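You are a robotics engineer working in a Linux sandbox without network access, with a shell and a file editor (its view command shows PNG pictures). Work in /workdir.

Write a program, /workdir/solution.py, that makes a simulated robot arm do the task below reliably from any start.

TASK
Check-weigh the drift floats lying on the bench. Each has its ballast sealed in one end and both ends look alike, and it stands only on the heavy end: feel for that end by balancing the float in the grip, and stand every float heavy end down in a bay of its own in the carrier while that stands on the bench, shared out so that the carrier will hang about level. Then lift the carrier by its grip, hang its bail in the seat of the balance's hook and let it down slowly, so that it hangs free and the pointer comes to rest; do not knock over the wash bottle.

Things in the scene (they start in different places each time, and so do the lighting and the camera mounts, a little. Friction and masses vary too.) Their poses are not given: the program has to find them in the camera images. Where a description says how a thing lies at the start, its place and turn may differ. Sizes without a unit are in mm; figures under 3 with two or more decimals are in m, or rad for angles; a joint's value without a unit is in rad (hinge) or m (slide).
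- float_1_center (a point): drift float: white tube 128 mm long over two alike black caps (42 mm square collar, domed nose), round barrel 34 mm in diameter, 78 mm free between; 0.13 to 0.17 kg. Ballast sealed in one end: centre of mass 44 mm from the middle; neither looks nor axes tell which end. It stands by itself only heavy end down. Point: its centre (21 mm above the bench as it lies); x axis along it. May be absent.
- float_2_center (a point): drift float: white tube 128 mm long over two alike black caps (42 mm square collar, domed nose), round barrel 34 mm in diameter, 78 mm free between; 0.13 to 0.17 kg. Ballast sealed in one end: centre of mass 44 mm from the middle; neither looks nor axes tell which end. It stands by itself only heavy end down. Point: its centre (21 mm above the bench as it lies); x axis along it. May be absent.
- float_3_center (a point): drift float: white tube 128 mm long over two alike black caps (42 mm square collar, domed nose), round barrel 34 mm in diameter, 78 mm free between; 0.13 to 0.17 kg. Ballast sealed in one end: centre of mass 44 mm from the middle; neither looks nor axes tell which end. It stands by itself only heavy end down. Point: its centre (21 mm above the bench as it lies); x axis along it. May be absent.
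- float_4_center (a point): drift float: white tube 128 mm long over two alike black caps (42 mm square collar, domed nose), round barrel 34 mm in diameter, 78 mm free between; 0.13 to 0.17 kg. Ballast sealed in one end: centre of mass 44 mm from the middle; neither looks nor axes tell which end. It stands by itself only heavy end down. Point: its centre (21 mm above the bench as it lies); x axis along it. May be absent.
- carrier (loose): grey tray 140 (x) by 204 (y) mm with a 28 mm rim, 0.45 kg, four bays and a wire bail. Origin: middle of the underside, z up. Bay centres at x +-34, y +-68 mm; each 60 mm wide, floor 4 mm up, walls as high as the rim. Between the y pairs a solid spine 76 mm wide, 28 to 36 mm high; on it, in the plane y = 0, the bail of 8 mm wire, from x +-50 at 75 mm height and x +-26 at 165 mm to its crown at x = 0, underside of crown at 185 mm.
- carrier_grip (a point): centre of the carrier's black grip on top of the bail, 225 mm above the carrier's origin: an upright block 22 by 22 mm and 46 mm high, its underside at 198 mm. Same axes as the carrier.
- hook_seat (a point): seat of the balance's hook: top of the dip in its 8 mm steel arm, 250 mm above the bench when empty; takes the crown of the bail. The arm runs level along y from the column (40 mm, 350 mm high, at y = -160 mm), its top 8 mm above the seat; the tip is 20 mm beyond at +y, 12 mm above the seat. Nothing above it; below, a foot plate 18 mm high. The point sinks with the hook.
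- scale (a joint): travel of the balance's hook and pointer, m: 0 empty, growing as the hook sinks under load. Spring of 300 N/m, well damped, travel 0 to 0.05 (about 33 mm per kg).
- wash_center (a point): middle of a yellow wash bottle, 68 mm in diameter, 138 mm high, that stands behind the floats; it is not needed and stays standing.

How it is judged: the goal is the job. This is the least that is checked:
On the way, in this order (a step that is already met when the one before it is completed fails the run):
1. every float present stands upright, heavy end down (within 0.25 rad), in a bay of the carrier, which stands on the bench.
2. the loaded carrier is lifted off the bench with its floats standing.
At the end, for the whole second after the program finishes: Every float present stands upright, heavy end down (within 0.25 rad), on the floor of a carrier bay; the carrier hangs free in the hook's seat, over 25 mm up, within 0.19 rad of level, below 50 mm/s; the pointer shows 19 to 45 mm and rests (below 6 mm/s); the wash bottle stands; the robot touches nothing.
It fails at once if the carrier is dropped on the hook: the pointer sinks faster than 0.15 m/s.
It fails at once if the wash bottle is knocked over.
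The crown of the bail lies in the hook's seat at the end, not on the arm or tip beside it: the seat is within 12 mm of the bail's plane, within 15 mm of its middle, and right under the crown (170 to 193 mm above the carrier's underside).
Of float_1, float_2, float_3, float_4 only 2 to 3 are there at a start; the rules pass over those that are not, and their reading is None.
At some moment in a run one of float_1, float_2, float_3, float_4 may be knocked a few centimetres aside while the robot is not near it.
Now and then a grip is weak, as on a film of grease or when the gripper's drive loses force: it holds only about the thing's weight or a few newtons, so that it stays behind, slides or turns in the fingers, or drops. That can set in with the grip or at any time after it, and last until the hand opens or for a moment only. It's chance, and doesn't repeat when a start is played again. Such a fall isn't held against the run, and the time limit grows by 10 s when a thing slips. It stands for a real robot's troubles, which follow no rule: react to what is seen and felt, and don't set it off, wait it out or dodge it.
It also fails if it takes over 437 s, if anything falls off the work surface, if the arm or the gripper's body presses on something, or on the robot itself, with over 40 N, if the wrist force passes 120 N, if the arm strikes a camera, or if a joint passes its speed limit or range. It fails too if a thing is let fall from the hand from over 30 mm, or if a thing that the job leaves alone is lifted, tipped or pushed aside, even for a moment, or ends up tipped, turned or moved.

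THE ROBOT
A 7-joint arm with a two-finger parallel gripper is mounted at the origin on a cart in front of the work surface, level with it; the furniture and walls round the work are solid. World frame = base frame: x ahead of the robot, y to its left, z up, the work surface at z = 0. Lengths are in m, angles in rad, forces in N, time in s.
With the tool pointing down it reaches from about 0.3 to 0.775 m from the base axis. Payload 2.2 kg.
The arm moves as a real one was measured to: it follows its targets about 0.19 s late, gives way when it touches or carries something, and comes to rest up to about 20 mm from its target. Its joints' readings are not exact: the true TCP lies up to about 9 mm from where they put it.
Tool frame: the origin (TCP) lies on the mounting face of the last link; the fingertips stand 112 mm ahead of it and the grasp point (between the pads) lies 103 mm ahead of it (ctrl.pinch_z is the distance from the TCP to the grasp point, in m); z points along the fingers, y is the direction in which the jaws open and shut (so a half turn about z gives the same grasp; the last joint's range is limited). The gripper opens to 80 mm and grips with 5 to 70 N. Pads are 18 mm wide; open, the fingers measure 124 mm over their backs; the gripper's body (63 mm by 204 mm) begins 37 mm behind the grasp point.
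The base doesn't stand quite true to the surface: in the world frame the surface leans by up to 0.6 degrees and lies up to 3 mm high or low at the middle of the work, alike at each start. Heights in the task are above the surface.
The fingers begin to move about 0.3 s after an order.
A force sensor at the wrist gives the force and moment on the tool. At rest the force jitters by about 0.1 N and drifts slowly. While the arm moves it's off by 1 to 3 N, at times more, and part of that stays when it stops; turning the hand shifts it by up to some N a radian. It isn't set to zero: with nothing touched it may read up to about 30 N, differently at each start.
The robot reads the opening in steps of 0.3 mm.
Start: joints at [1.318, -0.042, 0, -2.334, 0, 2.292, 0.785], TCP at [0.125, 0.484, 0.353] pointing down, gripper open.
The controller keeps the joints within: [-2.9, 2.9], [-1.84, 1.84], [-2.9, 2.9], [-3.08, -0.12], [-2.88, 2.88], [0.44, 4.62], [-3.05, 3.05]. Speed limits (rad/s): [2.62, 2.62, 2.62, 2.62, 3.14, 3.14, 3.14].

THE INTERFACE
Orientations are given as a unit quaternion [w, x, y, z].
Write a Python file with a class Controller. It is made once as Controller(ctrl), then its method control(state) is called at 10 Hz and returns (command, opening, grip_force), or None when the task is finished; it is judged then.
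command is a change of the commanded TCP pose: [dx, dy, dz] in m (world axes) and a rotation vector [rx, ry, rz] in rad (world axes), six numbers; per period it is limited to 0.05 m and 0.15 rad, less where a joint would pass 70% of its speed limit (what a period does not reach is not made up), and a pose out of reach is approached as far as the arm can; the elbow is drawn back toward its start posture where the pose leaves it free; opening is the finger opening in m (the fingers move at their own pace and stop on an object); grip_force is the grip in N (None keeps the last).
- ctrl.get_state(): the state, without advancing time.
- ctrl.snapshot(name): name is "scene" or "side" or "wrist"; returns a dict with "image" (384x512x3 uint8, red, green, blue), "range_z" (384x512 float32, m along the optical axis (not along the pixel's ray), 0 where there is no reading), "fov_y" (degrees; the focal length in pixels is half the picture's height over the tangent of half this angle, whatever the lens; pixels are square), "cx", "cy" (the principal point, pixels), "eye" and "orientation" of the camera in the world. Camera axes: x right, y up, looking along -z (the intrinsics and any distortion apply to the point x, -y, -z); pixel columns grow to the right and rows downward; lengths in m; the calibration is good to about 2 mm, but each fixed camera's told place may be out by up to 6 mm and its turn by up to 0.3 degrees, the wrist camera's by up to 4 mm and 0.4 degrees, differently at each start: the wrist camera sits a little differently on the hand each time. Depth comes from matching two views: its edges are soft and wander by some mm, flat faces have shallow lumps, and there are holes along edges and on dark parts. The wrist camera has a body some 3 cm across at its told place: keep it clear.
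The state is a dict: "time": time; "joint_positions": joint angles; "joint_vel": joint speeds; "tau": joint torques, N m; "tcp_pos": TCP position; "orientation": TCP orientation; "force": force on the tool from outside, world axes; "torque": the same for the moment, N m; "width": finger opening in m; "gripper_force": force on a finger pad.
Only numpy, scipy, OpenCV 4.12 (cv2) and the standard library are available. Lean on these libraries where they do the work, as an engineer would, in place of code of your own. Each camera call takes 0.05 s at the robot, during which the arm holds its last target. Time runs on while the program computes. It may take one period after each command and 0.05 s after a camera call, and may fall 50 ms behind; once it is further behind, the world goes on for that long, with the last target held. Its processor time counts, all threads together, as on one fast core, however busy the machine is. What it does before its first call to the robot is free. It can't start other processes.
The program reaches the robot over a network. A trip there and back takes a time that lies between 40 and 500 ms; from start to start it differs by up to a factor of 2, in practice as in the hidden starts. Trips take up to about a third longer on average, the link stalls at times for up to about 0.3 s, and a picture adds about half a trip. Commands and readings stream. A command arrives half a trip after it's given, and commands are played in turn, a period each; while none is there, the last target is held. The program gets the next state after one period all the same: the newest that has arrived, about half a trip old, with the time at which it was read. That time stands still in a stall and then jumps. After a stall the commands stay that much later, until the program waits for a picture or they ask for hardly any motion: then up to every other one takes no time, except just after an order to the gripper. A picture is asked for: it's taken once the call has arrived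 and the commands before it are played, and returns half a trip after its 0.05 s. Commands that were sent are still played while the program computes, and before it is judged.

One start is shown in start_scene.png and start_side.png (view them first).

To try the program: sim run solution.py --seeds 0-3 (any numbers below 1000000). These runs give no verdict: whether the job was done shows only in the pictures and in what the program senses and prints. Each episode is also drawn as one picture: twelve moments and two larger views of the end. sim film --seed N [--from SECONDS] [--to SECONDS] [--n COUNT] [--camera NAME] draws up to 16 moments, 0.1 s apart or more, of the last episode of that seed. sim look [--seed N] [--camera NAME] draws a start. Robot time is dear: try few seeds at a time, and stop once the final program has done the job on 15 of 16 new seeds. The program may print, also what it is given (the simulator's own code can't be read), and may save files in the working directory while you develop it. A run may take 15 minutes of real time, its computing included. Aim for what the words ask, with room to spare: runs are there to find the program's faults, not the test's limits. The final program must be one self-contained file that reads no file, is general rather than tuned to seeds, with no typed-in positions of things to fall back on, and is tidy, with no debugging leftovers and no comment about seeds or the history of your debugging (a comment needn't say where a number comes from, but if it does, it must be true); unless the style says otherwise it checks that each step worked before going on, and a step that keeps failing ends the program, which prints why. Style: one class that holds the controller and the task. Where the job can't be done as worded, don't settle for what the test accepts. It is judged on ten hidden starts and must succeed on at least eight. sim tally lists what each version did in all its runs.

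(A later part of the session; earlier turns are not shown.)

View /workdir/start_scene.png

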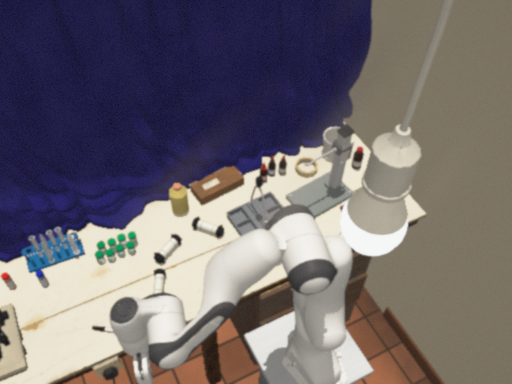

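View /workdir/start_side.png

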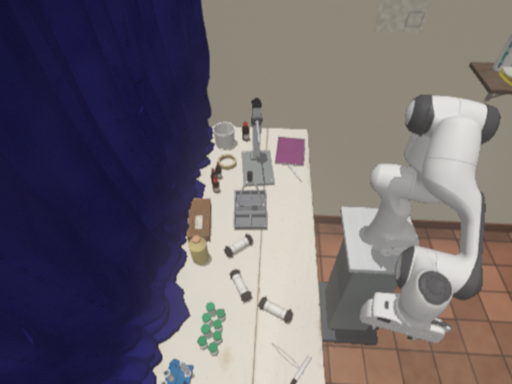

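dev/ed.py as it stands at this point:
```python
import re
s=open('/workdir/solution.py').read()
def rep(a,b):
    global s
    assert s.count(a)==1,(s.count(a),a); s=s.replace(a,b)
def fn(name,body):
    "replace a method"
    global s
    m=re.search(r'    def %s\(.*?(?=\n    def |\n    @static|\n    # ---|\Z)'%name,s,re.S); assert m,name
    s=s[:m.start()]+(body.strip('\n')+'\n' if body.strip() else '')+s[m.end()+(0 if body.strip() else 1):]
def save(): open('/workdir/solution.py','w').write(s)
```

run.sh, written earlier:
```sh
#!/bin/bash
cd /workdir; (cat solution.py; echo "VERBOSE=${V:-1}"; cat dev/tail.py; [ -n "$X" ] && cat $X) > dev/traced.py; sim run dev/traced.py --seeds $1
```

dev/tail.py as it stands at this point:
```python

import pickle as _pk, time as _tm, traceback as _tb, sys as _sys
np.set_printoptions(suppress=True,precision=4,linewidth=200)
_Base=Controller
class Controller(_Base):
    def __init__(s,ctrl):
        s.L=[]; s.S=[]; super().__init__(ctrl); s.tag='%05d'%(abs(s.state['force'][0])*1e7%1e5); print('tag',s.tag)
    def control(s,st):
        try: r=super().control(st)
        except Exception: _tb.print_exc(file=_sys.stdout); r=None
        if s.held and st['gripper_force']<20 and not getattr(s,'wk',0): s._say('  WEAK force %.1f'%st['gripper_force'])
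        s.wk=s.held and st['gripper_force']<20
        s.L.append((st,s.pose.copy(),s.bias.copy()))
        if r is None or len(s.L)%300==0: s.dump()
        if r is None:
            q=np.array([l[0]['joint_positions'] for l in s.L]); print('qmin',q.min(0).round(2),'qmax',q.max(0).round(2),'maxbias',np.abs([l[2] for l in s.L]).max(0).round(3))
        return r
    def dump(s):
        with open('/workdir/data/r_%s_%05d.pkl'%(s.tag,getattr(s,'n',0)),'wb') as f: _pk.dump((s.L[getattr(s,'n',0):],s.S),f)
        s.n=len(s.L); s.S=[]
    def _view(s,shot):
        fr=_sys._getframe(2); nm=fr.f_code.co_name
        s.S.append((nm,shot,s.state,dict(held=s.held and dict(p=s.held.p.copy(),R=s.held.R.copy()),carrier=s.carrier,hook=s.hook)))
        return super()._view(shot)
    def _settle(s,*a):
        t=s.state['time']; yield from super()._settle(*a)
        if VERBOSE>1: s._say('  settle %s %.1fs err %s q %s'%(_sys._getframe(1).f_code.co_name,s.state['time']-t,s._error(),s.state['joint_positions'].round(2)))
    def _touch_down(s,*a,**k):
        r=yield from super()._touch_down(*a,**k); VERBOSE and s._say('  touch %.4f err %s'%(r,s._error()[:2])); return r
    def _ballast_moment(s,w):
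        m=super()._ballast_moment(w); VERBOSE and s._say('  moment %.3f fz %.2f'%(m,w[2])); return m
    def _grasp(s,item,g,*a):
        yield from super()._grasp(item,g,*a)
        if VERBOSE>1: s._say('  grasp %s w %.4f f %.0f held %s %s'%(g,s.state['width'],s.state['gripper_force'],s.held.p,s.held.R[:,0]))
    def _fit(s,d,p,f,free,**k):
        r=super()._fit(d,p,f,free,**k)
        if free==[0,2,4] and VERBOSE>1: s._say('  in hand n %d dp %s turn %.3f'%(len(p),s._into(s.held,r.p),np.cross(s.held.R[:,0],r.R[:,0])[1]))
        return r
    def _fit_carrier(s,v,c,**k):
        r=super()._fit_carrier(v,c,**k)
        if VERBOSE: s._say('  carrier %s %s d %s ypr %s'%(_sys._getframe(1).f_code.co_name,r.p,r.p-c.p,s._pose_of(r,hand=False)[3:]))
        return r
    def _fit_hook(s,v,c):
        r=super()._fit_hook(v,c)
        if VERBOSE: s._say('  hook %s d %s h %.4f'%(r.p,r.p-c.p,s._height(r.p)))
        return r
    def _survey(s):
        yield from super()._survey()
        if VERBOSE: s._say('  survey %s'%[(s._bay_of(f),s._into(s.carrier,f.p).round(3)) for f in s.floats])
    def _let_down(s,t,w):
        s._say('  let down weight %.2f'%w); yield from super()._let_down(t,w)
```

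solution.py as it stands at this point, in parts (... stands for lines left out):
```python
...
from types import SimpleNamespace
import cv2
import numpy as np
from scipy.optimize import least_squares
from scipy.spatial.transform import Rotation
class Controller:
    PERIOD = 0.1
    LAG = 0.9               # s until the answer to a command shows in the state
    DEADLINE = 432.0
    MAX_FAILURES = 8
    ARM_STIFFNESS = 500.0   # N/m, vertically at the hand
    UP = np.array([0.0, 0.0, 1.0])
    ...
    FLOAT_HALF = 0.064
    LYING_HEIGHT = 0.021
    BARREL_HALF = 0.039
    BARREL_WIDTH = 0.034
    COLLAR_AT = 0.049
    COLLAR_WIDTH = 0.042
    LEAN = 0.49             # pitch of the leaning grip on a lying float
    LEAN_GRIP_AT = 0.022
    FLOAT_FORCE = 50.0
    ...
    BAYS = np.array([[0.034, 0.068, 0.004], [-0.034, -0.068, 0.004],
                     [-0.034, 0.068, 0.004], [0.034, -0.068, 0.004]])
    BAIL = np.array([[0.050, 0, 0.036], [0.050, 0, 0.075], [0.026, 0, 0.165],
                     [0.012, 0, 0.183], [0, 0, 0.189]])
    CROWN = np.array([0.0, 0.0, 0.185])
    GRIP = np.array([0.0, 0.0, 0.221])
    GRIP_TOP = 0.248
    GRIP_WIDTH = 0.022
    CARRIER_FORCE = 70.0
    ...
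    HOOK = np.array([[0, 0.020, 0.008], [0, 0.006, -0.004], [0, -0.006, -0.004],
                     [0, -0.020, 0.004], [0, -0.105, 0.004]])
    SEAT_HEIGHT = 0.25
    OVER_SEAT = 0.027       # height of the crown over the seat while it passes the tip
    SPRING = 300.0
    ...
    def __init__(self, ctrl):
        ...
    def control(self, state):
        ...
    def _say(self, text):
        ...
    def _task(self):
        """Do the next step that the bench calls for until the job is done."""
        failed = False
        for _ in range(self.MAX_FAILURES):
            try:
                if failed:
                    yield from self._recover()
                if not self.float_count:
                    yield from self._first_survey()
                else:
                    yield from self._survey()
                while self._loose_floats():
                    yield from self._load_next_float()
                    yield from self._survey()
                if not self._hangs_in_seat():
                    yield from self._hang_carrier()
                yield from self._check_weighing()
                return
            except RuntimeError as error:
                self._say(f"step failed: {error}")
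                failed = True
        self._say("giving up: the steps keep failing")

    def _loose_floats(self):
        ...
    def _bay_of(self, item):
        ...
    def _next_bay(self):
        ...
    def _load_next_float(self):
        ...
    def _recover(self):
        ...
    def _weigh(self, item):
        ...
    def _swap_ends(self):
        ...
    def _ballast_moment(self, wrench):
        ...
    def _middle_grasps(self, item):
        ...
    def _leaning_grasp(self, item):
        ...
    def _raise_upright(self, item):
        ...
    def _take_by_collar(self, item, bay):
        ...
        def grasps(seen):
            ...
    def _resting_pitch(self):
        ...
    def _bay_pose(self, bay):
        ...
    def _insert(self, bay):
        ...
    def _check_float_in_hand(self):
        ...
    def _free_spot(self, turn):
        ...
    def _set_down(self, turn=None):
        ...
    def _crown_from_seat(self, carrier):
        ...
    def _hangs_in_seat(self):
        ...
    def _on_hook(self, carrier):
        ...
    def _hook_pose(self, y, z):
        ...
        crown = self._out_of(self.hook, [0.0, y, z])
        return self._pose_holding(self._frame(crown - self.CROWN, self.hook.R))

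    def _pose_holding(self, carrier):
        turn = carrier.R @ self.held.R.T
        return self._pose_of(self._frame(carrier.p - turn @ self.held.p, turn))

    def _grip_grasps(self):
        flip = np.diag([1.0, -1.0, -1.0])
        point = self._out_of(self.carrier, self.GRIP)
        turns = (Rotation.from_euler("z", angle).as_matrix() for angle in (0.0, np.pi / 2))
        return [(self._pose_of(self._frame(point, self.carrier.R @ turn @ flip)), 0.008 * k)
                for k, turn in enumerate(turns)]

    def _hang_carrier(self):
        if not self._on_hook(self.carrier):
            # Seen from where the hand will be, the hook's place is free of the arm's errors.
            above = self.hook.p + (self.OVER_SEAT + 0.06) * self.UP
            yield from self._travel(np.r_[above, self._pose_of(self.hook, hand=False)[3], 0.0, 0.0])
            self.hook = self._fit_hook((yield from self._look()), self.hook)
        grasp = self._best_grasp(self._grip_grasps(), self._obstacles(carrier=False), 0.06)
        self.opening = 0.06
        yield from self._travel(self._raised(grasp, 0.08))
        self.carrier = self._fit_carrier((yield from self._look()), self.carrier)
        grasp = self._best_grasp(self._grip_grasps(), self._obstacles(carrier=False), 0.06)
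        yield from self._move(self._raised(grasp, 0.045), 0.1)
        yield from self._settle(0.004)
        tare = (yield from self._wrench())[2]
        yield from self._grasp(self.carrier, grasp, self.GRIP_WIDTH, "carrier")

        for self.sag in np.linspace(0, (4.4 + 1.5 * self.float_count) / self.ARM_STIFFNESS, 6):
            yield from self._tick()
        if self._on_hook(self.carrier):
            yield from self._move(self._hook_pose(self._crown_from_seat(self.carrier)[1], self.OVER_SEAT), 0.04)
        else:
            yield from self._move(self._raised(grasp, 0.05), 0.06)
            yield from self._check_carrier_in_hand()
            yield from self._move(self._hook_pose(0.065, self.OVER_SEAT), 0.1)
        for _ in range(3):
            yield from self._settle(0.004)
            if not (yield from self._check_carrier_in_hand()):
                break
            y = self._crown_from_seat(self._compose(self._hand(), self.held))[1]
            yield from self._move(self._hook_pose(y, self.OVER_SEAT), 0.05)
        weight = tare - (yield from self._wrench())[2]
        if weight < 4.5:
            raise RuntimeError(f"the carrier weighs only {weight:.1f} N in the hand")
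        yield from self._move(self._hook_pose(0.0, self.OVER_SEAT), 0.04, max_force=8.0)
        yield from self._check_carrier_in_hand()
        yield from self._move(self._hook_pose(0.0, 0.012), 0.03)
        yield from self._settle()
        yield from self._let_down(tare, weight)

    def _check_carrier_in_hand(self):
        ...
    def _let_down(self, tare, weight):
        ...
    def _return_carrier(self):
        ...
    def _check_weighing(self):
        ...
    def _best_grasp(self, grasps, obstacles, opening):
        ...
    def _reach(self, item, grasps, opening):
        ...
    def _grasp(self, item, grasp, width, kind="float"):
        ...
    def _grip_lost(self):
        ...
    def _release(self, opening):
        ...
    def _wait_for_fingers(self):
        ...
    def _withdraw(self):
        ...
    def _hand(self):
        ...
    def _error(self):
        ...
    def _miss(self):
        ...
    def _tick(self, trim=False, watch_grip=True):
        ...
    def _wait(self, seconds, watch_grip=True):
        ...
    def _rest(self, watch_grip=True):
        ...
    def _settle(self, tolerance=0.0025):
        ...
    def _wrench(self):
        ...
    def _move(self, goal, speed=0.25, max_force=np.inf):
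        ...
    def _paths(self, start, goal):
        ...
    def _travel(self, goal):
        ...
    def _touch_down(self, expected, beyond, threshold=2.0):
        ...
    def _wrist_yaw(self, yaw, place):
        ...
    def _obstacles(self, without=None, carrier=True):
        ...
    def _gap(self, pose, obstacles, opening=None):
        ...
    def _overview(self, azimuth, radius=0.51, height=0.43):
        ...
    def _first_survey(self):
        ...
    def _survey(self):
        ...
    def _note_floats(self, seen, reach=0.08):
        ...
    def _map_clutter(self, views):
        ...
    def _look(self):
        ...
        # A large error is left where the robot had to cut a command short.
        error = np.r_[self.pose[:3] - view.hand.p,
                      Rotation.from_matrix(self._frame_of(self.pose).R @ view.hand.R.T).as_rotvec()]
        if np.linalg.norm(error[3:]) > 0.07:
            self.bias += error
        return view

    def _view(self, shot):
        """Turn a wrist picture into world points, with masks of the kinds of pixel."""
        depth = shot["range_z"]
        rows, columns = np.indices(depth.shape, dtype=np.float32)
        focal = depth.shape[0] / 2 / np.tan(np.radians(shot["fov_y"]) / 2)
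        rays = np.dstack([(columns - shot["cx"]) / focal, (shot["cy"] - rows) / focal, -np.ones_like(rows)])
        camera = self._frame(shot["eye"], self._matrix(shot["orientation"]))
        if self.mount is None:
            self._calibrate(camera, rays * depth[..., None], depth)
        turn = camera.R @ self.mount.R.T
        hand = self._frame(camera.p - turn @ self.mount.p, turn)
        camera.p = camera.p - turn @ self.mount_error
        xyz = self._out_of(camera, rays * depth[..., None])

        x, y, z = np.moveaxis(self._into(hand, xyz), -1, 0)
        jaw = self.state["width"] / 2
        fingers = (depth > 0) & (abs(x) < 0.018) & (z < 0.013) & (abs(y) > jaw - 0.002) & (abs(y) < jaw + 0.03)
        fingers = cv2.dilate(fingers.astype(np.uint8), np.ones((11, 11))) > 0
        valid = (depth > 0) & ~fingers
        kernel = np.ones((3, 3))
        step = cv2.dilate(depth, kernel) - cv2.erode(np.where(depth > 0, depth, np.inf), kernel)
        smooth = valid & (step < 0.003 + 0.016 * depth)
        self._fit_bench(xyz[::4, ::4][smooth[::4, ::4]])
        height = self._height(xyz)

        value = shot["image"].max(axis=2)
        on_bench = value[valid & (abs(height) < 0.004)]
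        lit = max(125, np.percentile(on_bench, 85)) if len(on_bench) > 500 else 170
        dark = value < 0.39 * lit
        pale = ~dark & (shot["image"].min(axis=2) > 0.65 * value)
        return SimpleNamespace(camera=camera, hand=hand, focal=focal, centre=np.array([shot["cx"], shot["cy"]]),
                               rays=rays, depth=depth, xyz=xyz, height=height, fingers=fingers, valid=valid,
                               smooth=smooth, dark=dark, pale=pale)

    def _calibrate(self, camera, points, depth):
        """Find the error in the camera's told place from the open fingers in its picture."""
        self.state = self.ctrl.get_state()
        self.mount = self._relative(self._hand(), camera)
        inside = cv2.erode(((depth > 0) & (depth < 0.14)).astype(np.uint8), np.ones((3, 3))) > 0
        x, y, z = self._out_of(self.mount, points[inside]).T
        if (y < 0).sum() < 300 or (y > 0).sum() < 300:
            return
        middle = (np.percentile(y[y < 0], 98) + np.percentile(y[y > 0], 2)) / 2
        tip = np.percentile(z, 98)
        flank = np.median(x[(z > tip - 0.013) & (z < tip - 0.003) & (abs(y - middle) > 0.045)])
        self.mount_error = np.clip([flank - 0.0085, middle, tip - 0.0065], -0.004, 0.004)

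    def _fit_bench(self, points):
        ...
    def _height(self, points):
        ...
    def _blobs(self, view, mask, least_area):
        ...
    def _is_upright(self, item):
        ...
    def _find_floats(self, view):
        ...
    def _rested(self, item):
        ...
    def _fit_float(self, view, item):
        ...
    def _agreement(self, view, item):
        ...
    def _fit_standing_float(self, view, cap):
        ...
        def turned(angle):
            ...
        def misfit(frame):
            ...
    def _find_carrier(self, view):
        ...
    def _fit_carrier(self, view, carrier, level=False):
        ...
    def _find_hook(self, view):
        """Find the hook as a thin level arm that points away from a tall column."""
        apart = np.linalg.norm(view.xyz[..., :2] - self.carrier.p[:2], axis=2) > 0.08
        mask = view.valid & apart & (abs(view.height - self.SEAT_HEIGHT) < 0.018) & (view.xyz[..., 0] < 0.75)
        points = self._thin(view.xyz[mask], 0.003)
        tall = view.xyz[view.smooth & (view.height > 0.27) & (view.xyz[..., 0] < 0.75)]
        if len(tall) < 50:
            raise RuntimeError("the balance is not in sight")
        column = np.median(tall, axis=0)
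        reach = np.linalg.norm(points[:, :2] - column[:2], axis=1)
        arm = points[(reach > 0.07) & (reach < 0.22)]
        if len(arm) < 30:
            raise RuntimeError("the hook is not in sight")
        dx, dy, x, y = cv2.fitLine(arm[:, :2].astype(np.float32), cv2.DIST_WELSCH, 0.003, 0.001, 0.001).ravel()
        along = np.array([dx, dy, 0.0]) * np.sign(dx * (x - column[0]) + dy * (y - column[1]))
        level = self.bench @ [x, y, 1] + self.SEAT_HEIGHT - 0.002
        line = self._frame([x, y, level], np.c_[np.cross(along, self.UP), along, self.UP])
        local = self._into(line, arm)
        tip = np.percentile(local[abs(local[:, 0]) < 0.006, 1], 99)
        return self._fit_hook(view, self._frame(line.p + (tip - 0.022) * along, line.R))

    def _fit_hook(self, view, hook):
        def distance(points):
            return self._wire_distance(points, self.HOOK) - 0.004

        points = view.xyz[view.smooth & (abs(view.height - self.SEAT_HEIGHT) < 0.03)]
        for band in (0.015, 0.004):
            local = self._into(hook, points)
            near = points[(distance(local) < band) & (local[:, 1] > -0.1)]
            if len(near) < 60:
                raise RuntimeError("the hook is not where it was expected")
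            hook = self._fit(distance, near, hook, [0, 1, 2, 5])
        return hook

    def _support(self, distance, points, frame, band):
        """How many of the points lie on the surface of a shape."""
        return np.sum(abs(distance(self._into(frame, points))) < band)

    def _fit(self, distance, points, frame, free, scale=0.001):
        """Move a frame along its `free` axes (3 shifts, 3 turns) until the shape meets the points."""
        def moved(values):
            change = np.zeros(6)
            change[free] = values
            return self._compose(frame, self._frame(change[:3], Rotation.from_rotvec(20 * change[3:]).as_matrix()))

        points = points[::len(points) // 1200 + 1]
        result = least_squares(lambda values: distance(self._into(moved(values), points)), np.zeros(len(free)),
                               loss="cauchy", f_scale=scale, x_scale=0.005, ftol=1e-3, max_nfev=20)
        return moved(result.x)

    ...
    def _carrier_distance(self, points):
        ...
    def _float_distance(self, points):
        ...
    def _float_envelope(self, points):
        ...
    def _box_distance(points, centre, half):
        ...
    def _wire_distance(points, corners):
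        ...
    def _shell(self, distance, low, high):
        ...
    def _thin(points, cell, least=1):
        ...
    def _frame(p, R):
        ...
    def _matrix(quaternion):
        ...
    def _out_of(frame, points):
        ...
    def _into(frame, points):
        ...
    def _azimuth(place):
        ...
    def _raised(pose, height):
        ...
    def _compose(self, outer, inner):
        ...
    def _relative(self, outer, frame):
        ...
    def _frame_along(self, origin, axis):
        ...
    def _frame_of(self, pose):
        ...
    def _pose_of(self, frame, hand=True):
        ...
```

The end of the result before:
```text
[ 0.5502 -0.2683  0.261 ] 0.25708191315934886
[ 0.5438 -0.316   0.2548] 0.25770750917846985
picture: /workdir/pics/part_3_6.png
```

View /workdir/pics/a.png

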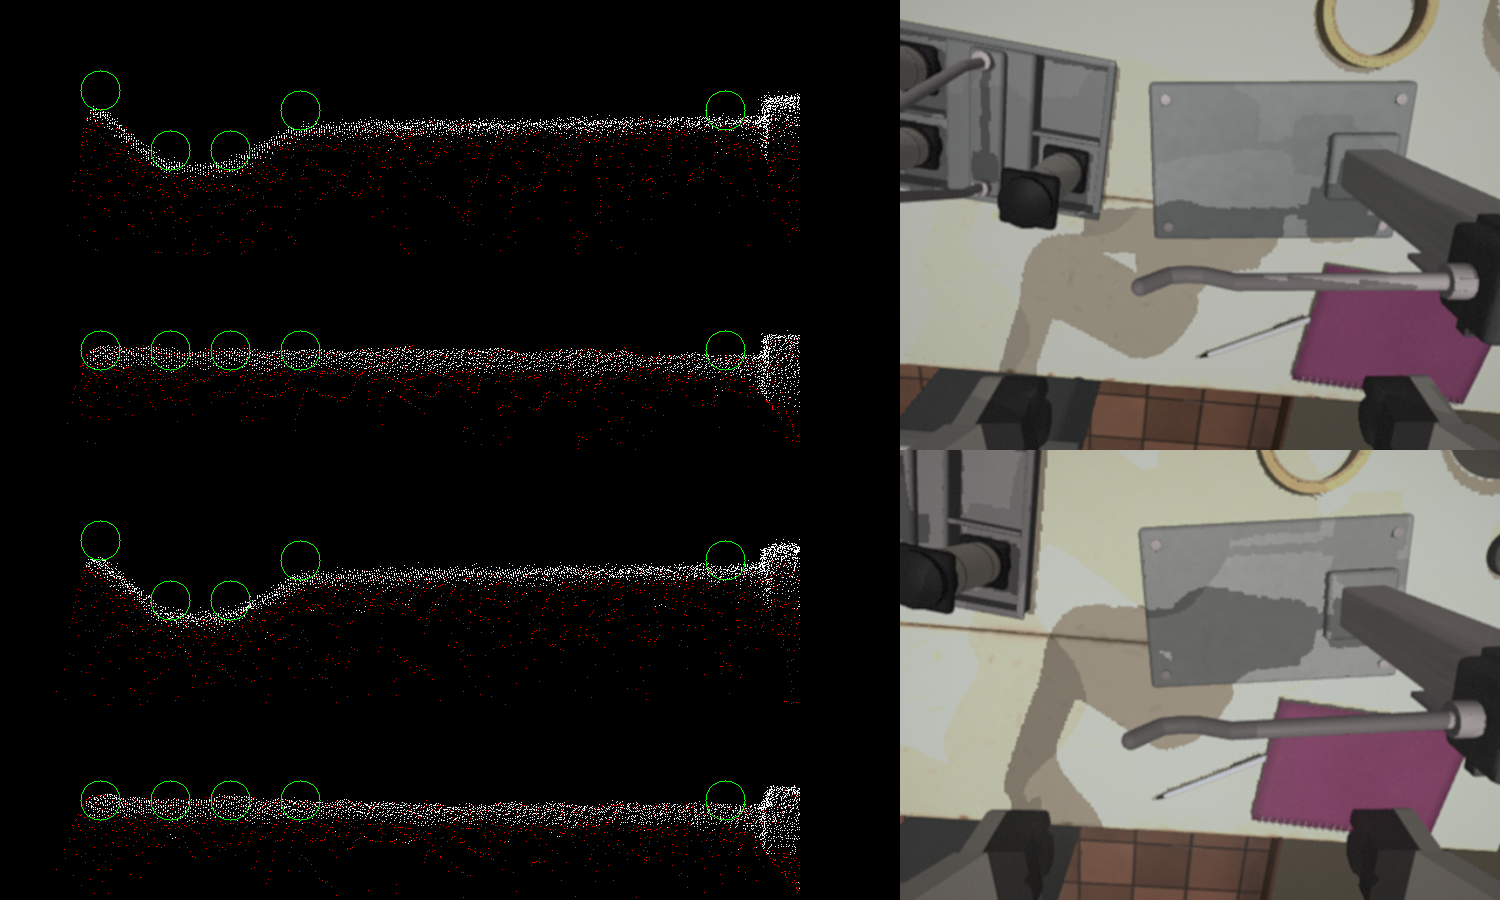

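```bash
cd /workdir/dev; python3 - <<'EOF'
from ed import *
fn('_fit_hook','''
    def _fit_hook(self, view, hook):
        """Refine the hook's frame from points moved along their rays to the middle of the wire."""
        points = view.xyz[view.smooth & (abs(view.height - self.SEAT_HEIGHT) < 0.03)]
        rays = points - view.camera.p
        points = points + 0.003 * rays / np.linalg.norm(rays, axis=1, keepdims=True)
        for band in (0.02, 0.007):
            local = self._into(hook, points)
            near = points[(self._wire_distance(local, self.HOOK) < band) & (local[:, 1] > -0.1)]
            if len(near) < 60:
                raise RuntimeError("the hook is not where it was expected")
            hook = self._fit(lambda p: np.hypot(self._wire_distance(p, self.HOOK), 0.001), near, hook,
                             [0, 1, 2, 5], scale=0.004)
        return hook
''')
rep("ftol=1e-3, max_nfev=20","ftol=1e-4, max_nfev=25")
rep("self.SEAT_HEIGHT - 0.002\n","self.SEAT_HEIGHT\n")
rep('''        if self.mount is None:
            self._calibrate(camera, rays * depth[..., None], depth)
''','')
rep('''        rows, columns = np.indices(depth.shape, dtype=np.float32)
        focal = depth.shape[0] / 2 / np.tan(np.radians(shot["fov_y"]) / 2)
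        rays = np.dstack([(columns - shot["cx"]) / focal, (shot["cy"] - rows) / focal, -np.ones_like(rows)])
        camera = self._frame(shot["eye"], self._matrix(shot["orientation"]))
''','''        camera, focal, points = self._unproject(shot)
''')
rep("self._out_of(camera, rays * depth[..., None])","self._out_of(camera, points)")
rep("rays=rays, ","")
rep('''    def _view(self, shot):''','''    def _unproject(self, shot):
        """The camera's told frame, its focal length, and every pixel's point in that frame."""
        depth = shot["range_z"]
        rows, columns = np.indices(depth.shape, dtype=np.float32)
        focal = depth.shape[0] / 2 / np.tan(np.radians(shot["fov_y"]) / 2)
        points = np.dstack([(columns - shot["cx"]) / focal * depth, (shot["cy"] - rows) / focal * depth, -depth])
        return self._frame(shot["eye"], self._matrix(shot["orientation"])), focal, points

    def _view(self, shot):''')
rep('''    def _calibrate(self, camera, points, depth):
        """Find the error in the camera's told place from the open fingers in its picture."""
        self.state = self.ctrl.get_state()
''','''    def _calibrate(self, shot):
        """With the arm at rest, find the error in the camera's told place from the open fingers."""
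        depth = shot["range_z"]
        camera, _, points = self._unproject(shot)
''')
rep('''        failed = False
''','''        self._calibrate(self.ctrl.snapshot("wrist"))
        failed = False
''')
fn('_grip_grasps','''
    def _grip_grasp(self):
        """Hand pose on the carrier's grip; turned or higher if the hook is in the way."""
        grasps = []
        for turn, turn_cost in ((0.0, 0.0), (np.pi / 2, 0.008)):
            hand = self.carrier.R @ Rotation.from_euler("ZX", [turn, np.pi]).as_matrix()
            for higher in (0.0, 0.012):
                point = self._out_of(self.carrier, self.GRIP + higher * self.UP)
                grasps.append((self._pose_of(self._frame(point, hand)), turn_cost + 0.7 * higher))
        return self._best_grasp(grasps, self._obstacles(carrier=False), 0.06)
''')
import ed
ed.s=ed.s.replace("self._best_grasp(self._grip_grasps(), self._obstacles(carrier=False), 0.06)","self._grip_grasp()")
save()
t=open('tail.py').read()
t=t.replace("    def _view(s,shot):","    def _calibrate(s,shot):\n        s.S.append(('cal',shot,s.state,{})); super()._calibrate(shot); print('mount',s.mount_error)\n    def _view(s,shot):")
open('tail.py','w').write(t)
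EOF
cat > inj.py <<'EOF'

_B2=Controller
class Controller(_B2):
    # FAULTS: list of (test(self), kind); each fires once, in order
    until=-1; k=0
    def control(s,st):
        r=super().control(st)
        if r is None: return r
        if s.k<len(FAULTS) and s.held and FAULTS[s.k][0](s):
            s.kind=FAULTS[s.k][1]; s.k+=1; s.until=st['time']+(0.35 if s.kind=='drop' else 3); s._say('INJECT %s at %s'%(s.kind,s.pose))
        if st['time']<s.until: return (r[0],s.held.width+.02 if s.held else r[1],r[2]) if s.kind=='drop' else (r[0],r[1],5.)
        return r
def rel(s): return s._into(s.carrier,s.pose[:3])
def crown(s): return s._crown_from_seat(s._compose(s._frame_of(s.pose),s.held))
EOF
(cat inj.py; cat <<'EOF'
FAULTS=[(lambda s:s.held.width>.038 and abs(rel(s)[1]-.068)<.012 and rel(s)[0]<.01,'drop'),
 (lambda s:s.held.kind=='carrier' and crown(s)[1]<.07 and crown(s)[2]>.02,'drop')]
EOF
) > x1.py
(cat inj.py; cat <<'EOF'
FAULTS=[(lambda s:s.held.R[2,0]<-.3 and s.pose[4]>.1,'drop'),
 (lambda s:s.held.width<.038 and s.pose[4]>.9 and -.03<rel(s)[1]<.0 ,'weak'),
 (lambda s:s.held.kind=='carrier' and crown(s)[1]<.03 and crown(s)[2]>.02,'drop')]
EOF
) > x2.py
X=dev/x1.py ./run.sh 3; X=dev/x2.py ./run.sh 2
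```

```text
seed 3: ran (323.79 s, 0.6 s of it while the program computed)
  peaks (forces smoothed over 0.04 s; joint_speed as a share of its limit): {'wrist_N': 34.18, 'joint_speed': 0.49}
  printed:
    tag 25621
    mount [ 0.0007  0.0009 -0.0011]
    [  8.5 s]   carrier _find_carrier [ 0.572  -0.0139  0.0007] d [-0.0002  0.0001  0.0024] ypr [-0.0691  0.0113  0.0037]
    [  8.5 s]   hook [ 0.5634 -0.3214  0.2556] d [-0.0008  0.0028  0.0016] h 0.2519
    [  8.5 s] found 2 floats, the carrier and the hook
    [ 26.2 s]   moment -0.069 fz -1.38
    [ 27.2 s] ballast moment -0.069 N m
    [ 34.9 s]   touch 0.0012 err [-0.0009  0.0007]
    [ 36.8 s]   moment -0.067 fz -1.60
    [ 56.8 s]   touch 0.0014 err [0.     0.0003]
    [ 78.2 s] INJECT drop at [ 0.5362  0.0649  0.2067  1.5228 -0.1237  0.    ]
    [ 78.9 s]   WEAK force 0.0
    [ 80.3 s] step failed: the float has slipped out of the fingers
    [ 88.7 s]   carrier _find_carrier [ 0.5736 -0.0149  0.0014] d [ 0.0036 -0.0013  0.0025] ypr [-0.064   0.0208  0.0009]
    [ 91.2 s]   survey [(2, array([-0.035,  0.066,  0.069])), (None, array([-0.046,  0.282,  0.02 ]))]
    [104.4 s]   moment -0.098 fz -1.26
    [105.4 s] ballast moment -0.098 N m
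    [112.7 s]   touch 0.0001 err [0.0003 0.0012]
    [114.7 s]   moment -0.062 fz -1.32
    [132.9 s]   touch 0.0019 err [ 0.     -0.0007]
    [159.3 s]   carrier _insert [ 0.5751 -0.0172  0.0011] d [ 0.0016 -0.0022 -0.0003] ypr [-0.0622  0.0208  0.0008]
    [167.1 s]   touch 0.0009 err [-0.0005  0.0001]
    [169.4 s] float set into bay 4
    [172.8 s]   carrier _find_carrier [ 0.5728 -0.0145  0.0015] d [ 0.0016 -0.0007  0.0026] ypr [-0.0759  0.0215 -0.007 ]
    [175.4 s]   survey [(3, array([ 0.042, -0.069,  0.068])), (2, array([-0.035,  0.064,  0.069]))]
    [179.0 s]   hook [ 0.5627 -0.3215  0.2562] d [-0.0007 -0.0001  0.0006] h 0.2525
    [181.5 s]   carrier _hang_carrier [ 0.5713 -0.0156  0.0008] d [-0.0015 -0.0011 -0.0007] ypr [-0.0708  0.0092 -0.0059]
    [195.9 s]   carrier _check_carrier_in_hand [ 0.5776 -0.0162  0.0443] d [-0.0005  0.0002  0.    ] ypr [-0.067   0.0046 -0.0042]
    [198.6 s] INJECT drop at [ 0.5582 -0.2511  0.3184  0.0611  0.0107 -0.0041]
    [199.3 s]   WEAK force 0.0
    [200.1 s] step failed: the carrier has slipped out of the fingers
    [206.2 s]   carrier _find_carrier [ 0.519  -0.1915  0.0128] d [-0.001  -0.0115  0.004 ] ypr [ 1.4988 -0.0564 -0.0241]
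    [215.3 s] step failed: a float is missing
    [222.3 s]   carrier _find_carrier [ 0.5622 -0.3319  0.0219] d [-0.0002 -0.0064  0.0043] ypr [ 0.1847  0.016  -0.0122]
    [225.4 s]   survey [(None, array([0.008, 0.224, 0.053])), (None, array([-0.016,  0.11 ,  0.01 ]))]
    [239.8 s] step failed: there is no room for the hand at the bay
    [241.8 s] the float has shifted in the fingers
    [252.5 s]   touch 0.0186 err [-0.0013  0.0004]
    [261.8 s]   touch 0.0187 err [-0.0015 -0.0039]
    [266.9 s]   touch 0.0179 err [-0.0004  0.0004]
    [266.9 s] step failed: the float does not come down on the bench
    [274.6 s]   touch 0.0179 err [0.0003 0.0018]
    [280.1 s]   touch 0.0179 err [0.0006 0.0018]
    [285.3 s]   touch 0.0180 err [0.001  0.0017]
    [285.3 s] step failed: the float does not come down on the bench
    [293.1 s]   touch 0.0179 err [0.0008 0.0017]
    [298.5 s]   touch 0.0179 err [0.0008 0.0016]
    [303.7 s]   touch 0.0180 err [0.0009 0.0016]
    [303.7 s] step failed: the float does not come down on the bench
    [311.6 s]   touch 0.0179 err [0.0005 0.0016]
    [317.0 s]   touch 0.0180 err [0.0003 0.0016]
    [322.1 s]   touch 0.0181 err [0.0002 0.0015]
    [322.1 s] step failed: the float does not come down on the bench
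    [322.1 s] giving up: the steps keep failing
    qmin [-0.41 -0.7  -0.37 -2.97 -0.2   1.67 -0.99] qmax [ 1.32  0.81  0.3  -1.63  0.22  4.48  2.29] maxbias [0.012 0.016 0.037 0.037 0.063 0.037]
seed 3 drawn, picture: /workdir/pics/film_16_3.png
1 run
seed 2: ran (253.49 s, 0.59 s of it while the program computed)
  peaks (forces smoothed over 0.04 s; joint_speed as a share of its limit): {'wrist_N': 8.01, 'joint_speed': 0.41}
  printed:
    tag 38372
    mount [-0.0028  0.001   0.001 ]
    [  9.1 s]   carrier _find_carrier [ 0.5897 -0.1211  0.0014] d [ 0.0031 -0.0086  0.0024] ypr [-0.0586  0.0228 -0.009 ]
    [  9.1 s]   hook [ 0.5523 -0.2931  0.255 ] d [-0.0004  0.0007  0.0021] h 0.2526
    [  9.1 s] found 2 floats, the carrier and the hook
    [ 23.6 s]   moment 0.057 fz -1.55
    [ 24.7 s] ballast moment +0.057 N m
    [ 36.2 s]   touch 0.0007 err [-0.0012 -0.0012]
    [ 38.1 s]   moment 0.093 fz -1.58
    [ 53.5 s] INJECT drop at [0.4656 0.282  0.1276 0.5446 0.1272 0.    ]
    [ 54.3 s]   WEAK force 0.0
    [ 55.1 s] step failed: the float has slipped out of the fingers
    [ 65.2 s]   carrier _find_carrier [ 0.5888 -0.1225  0.002 ] d [ 0.0031 -0.0032  0.0023] ypr [-0.0758  0.0257 -0.0101]
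    [ 68.2 s]   survey [(None, array([-0.169,  0.331,  0.069])), (None, array([-0.221,  0.261,  0.025]))]
    [ 86.3 s]   carrier _insert [ 0.5911 -0.1198  0.003 ] d [0.0023 0.0027 0.001 ] ypr [-0.0782  0.0257 -0.01  ]
    [ 94.6 s]   touch -0.0003 err [ 0.0004 -0.0002]
    [ 97.0 s] float set into bay 1
    [100.7 s]   carrier _find_carrier [ 0.5884 -0.123   0.0016] d [ 0.001 -0.003  0.002] ypr [-0.0715  0.0259 -0.006 ]
    [103.7 s]   survey [(0, array([0.039, 0.07 , 0.068])), (None, array([-0.219,  0.263,  0.025]))]
    [117.2 s]   moment -0.069 fz -1.27
    [118.4 s] ballast moment -0.069 N m
    [126.0 s]   touch -0.0001 err [-0.0001 -0.0008]
    [127.8 s]   moment -0.070 fz -1.42
    [136.1 s] the fingers press with only 3 N
    [145.0 s] INJECT weak at [ 0.4729 -0.1333  0.1418 -0.01    1.0853  0.    ]
    [145.5 s]   WEAK force 5.0
    [146.8 s]   carrier _insert [ 0.5893 -0.1179  0.0037] d [0.0009 0.0051 0.0021] ypr [-0.0609  0.0258 -0.0063]
    [154.5 s]   touch 0.0006 err [-0.0012  0.0002]
    [160.2 s] float set into bay 2
    [162.5 s]   carrier _find_carrier [ 0.5899 -0.1219  0.0023] d [ 0.0032 -0.0025  0.0024] ypr [-0.0677  0.0223 -0.0188]
    [165.6 s]   survey [(0, array([0.037, 0.068, 0.068])), (1, array([-0.03 , -0.068,  0.068]))]
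    [169.1 s]   hook [ 0.5517 -0.2927  0.2562] d [-0.0006  0.0004  0.0011] h 0.2531
    [171.3 s]   carrier _hang_carrier [ 0.5871 -0.1233  0.0017] d [-0.0028 -0.0014 -0.0006] ypr [-0.0737  0.0099 -0.0228]
    [186.5 s]   carrier _check_carrier_in_hand [ 0.5938 -0.1243  0.0452] d [-0.0004  0.0003  0.0006] ypr [-0.0744  0.0073 -0.0245]
    [192.8 s]   carrier _check_carrier_in_hand [ 0.5504 -0.2277  0.0999] d [ 0.0004 -0.0004  0.0005] ypr [ 0.0366 -0.0016  0.0011]
    [194.4 s] INJECT drop at [ 0.5504 -0.2647  0.3184  0.0425  0.0083  0.0023]
    [195.2 s]   WEAK force 0.0
    [195.9 s] step failed: the carrier has slipped out of the fingers
    [201.9 s]   carrier _find_carrier [ 0.5613 -0.2689  0.0427] d [ 0.021  -0.0082  0.0038] ypr [ 0.0447  0.0984 -0.0203]
    [208.2 s]   survey [(0, array([0.029, 0.073, 0.068])), (1, array([-0.037, -0.065,  0.069]))]
    [212.3 s]   carrier _hang_carrier [ 0.5563 -0.2884  0.0423] d [-0.005  -0.0195 -0.0004] ypr [ 0.0509  0.0552 -0.1173]
    [225.4 s]   carrier _check_carrier_in_hand [ 0.5488 -0.2644  0.0964] d [-0.0019  0.0029 -0.0017] ypr [0.0457 0.0029 0.0038]
    [227.8 s]   carrier _check_carrier_in_hand [ 0.5508 -0.2641  0.0994] d [-0.0006 -0.      0.0012] ypr [ 0.0455 -0.      0.0068]
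    [230.5 s]   carrier _check_carrier_in_hand [ 0.5533 -0.2903  0.0968] d [ 0.0001  0.     -0.0011] ypr [0.0404 0.0079 0.003 ]
    [232.5 s]   let down weight 7.58
    [248.3 s]   carrier _check_weighing [ 0.5496 -0.3008  0.0446] d [-0.0034 -0.0084  0.0003] ypr [ 0.0384 -0.0052 -0.0227]
    [249.4 s]   carrier _check_weighing [ 0.5499 -0.3003  0.0445] d [ 0.0004  0.0005 -0.0001] ypr [ 0.0386 -0.0014 -0.0227]
    [250.6 s]   carrier _check_weighing [ 0.5503 -0.3015  0.0446] d [ 0.0004 -0.0012  0.0001] ypr [ 0.0486 -0.0025 -0.0237]
    [251.8 s]   carrier _check_weighing [ 0.5505 -0.3009  0.0445] d [ 0.0001  0.0007 -0.    ] ypr [ 0.0427 -0.0041 -0.0261]
    [251.8 s] done: 2 floats, hook down by 27 mm, tilt 0.03 rad
    qmin [-0.81 -0.51 -0.37 -2.81 -0.48  1.92 -2.33] qmax [ 1.32  0.81  0.38 -1.7   0.22  4.41  1.59] maxbias [0.006 0.005 0.008 0.027 0.032 0.02 ]
seed 2 drawn, picture: /workdir/pics/film_17_2.png
1 run
```

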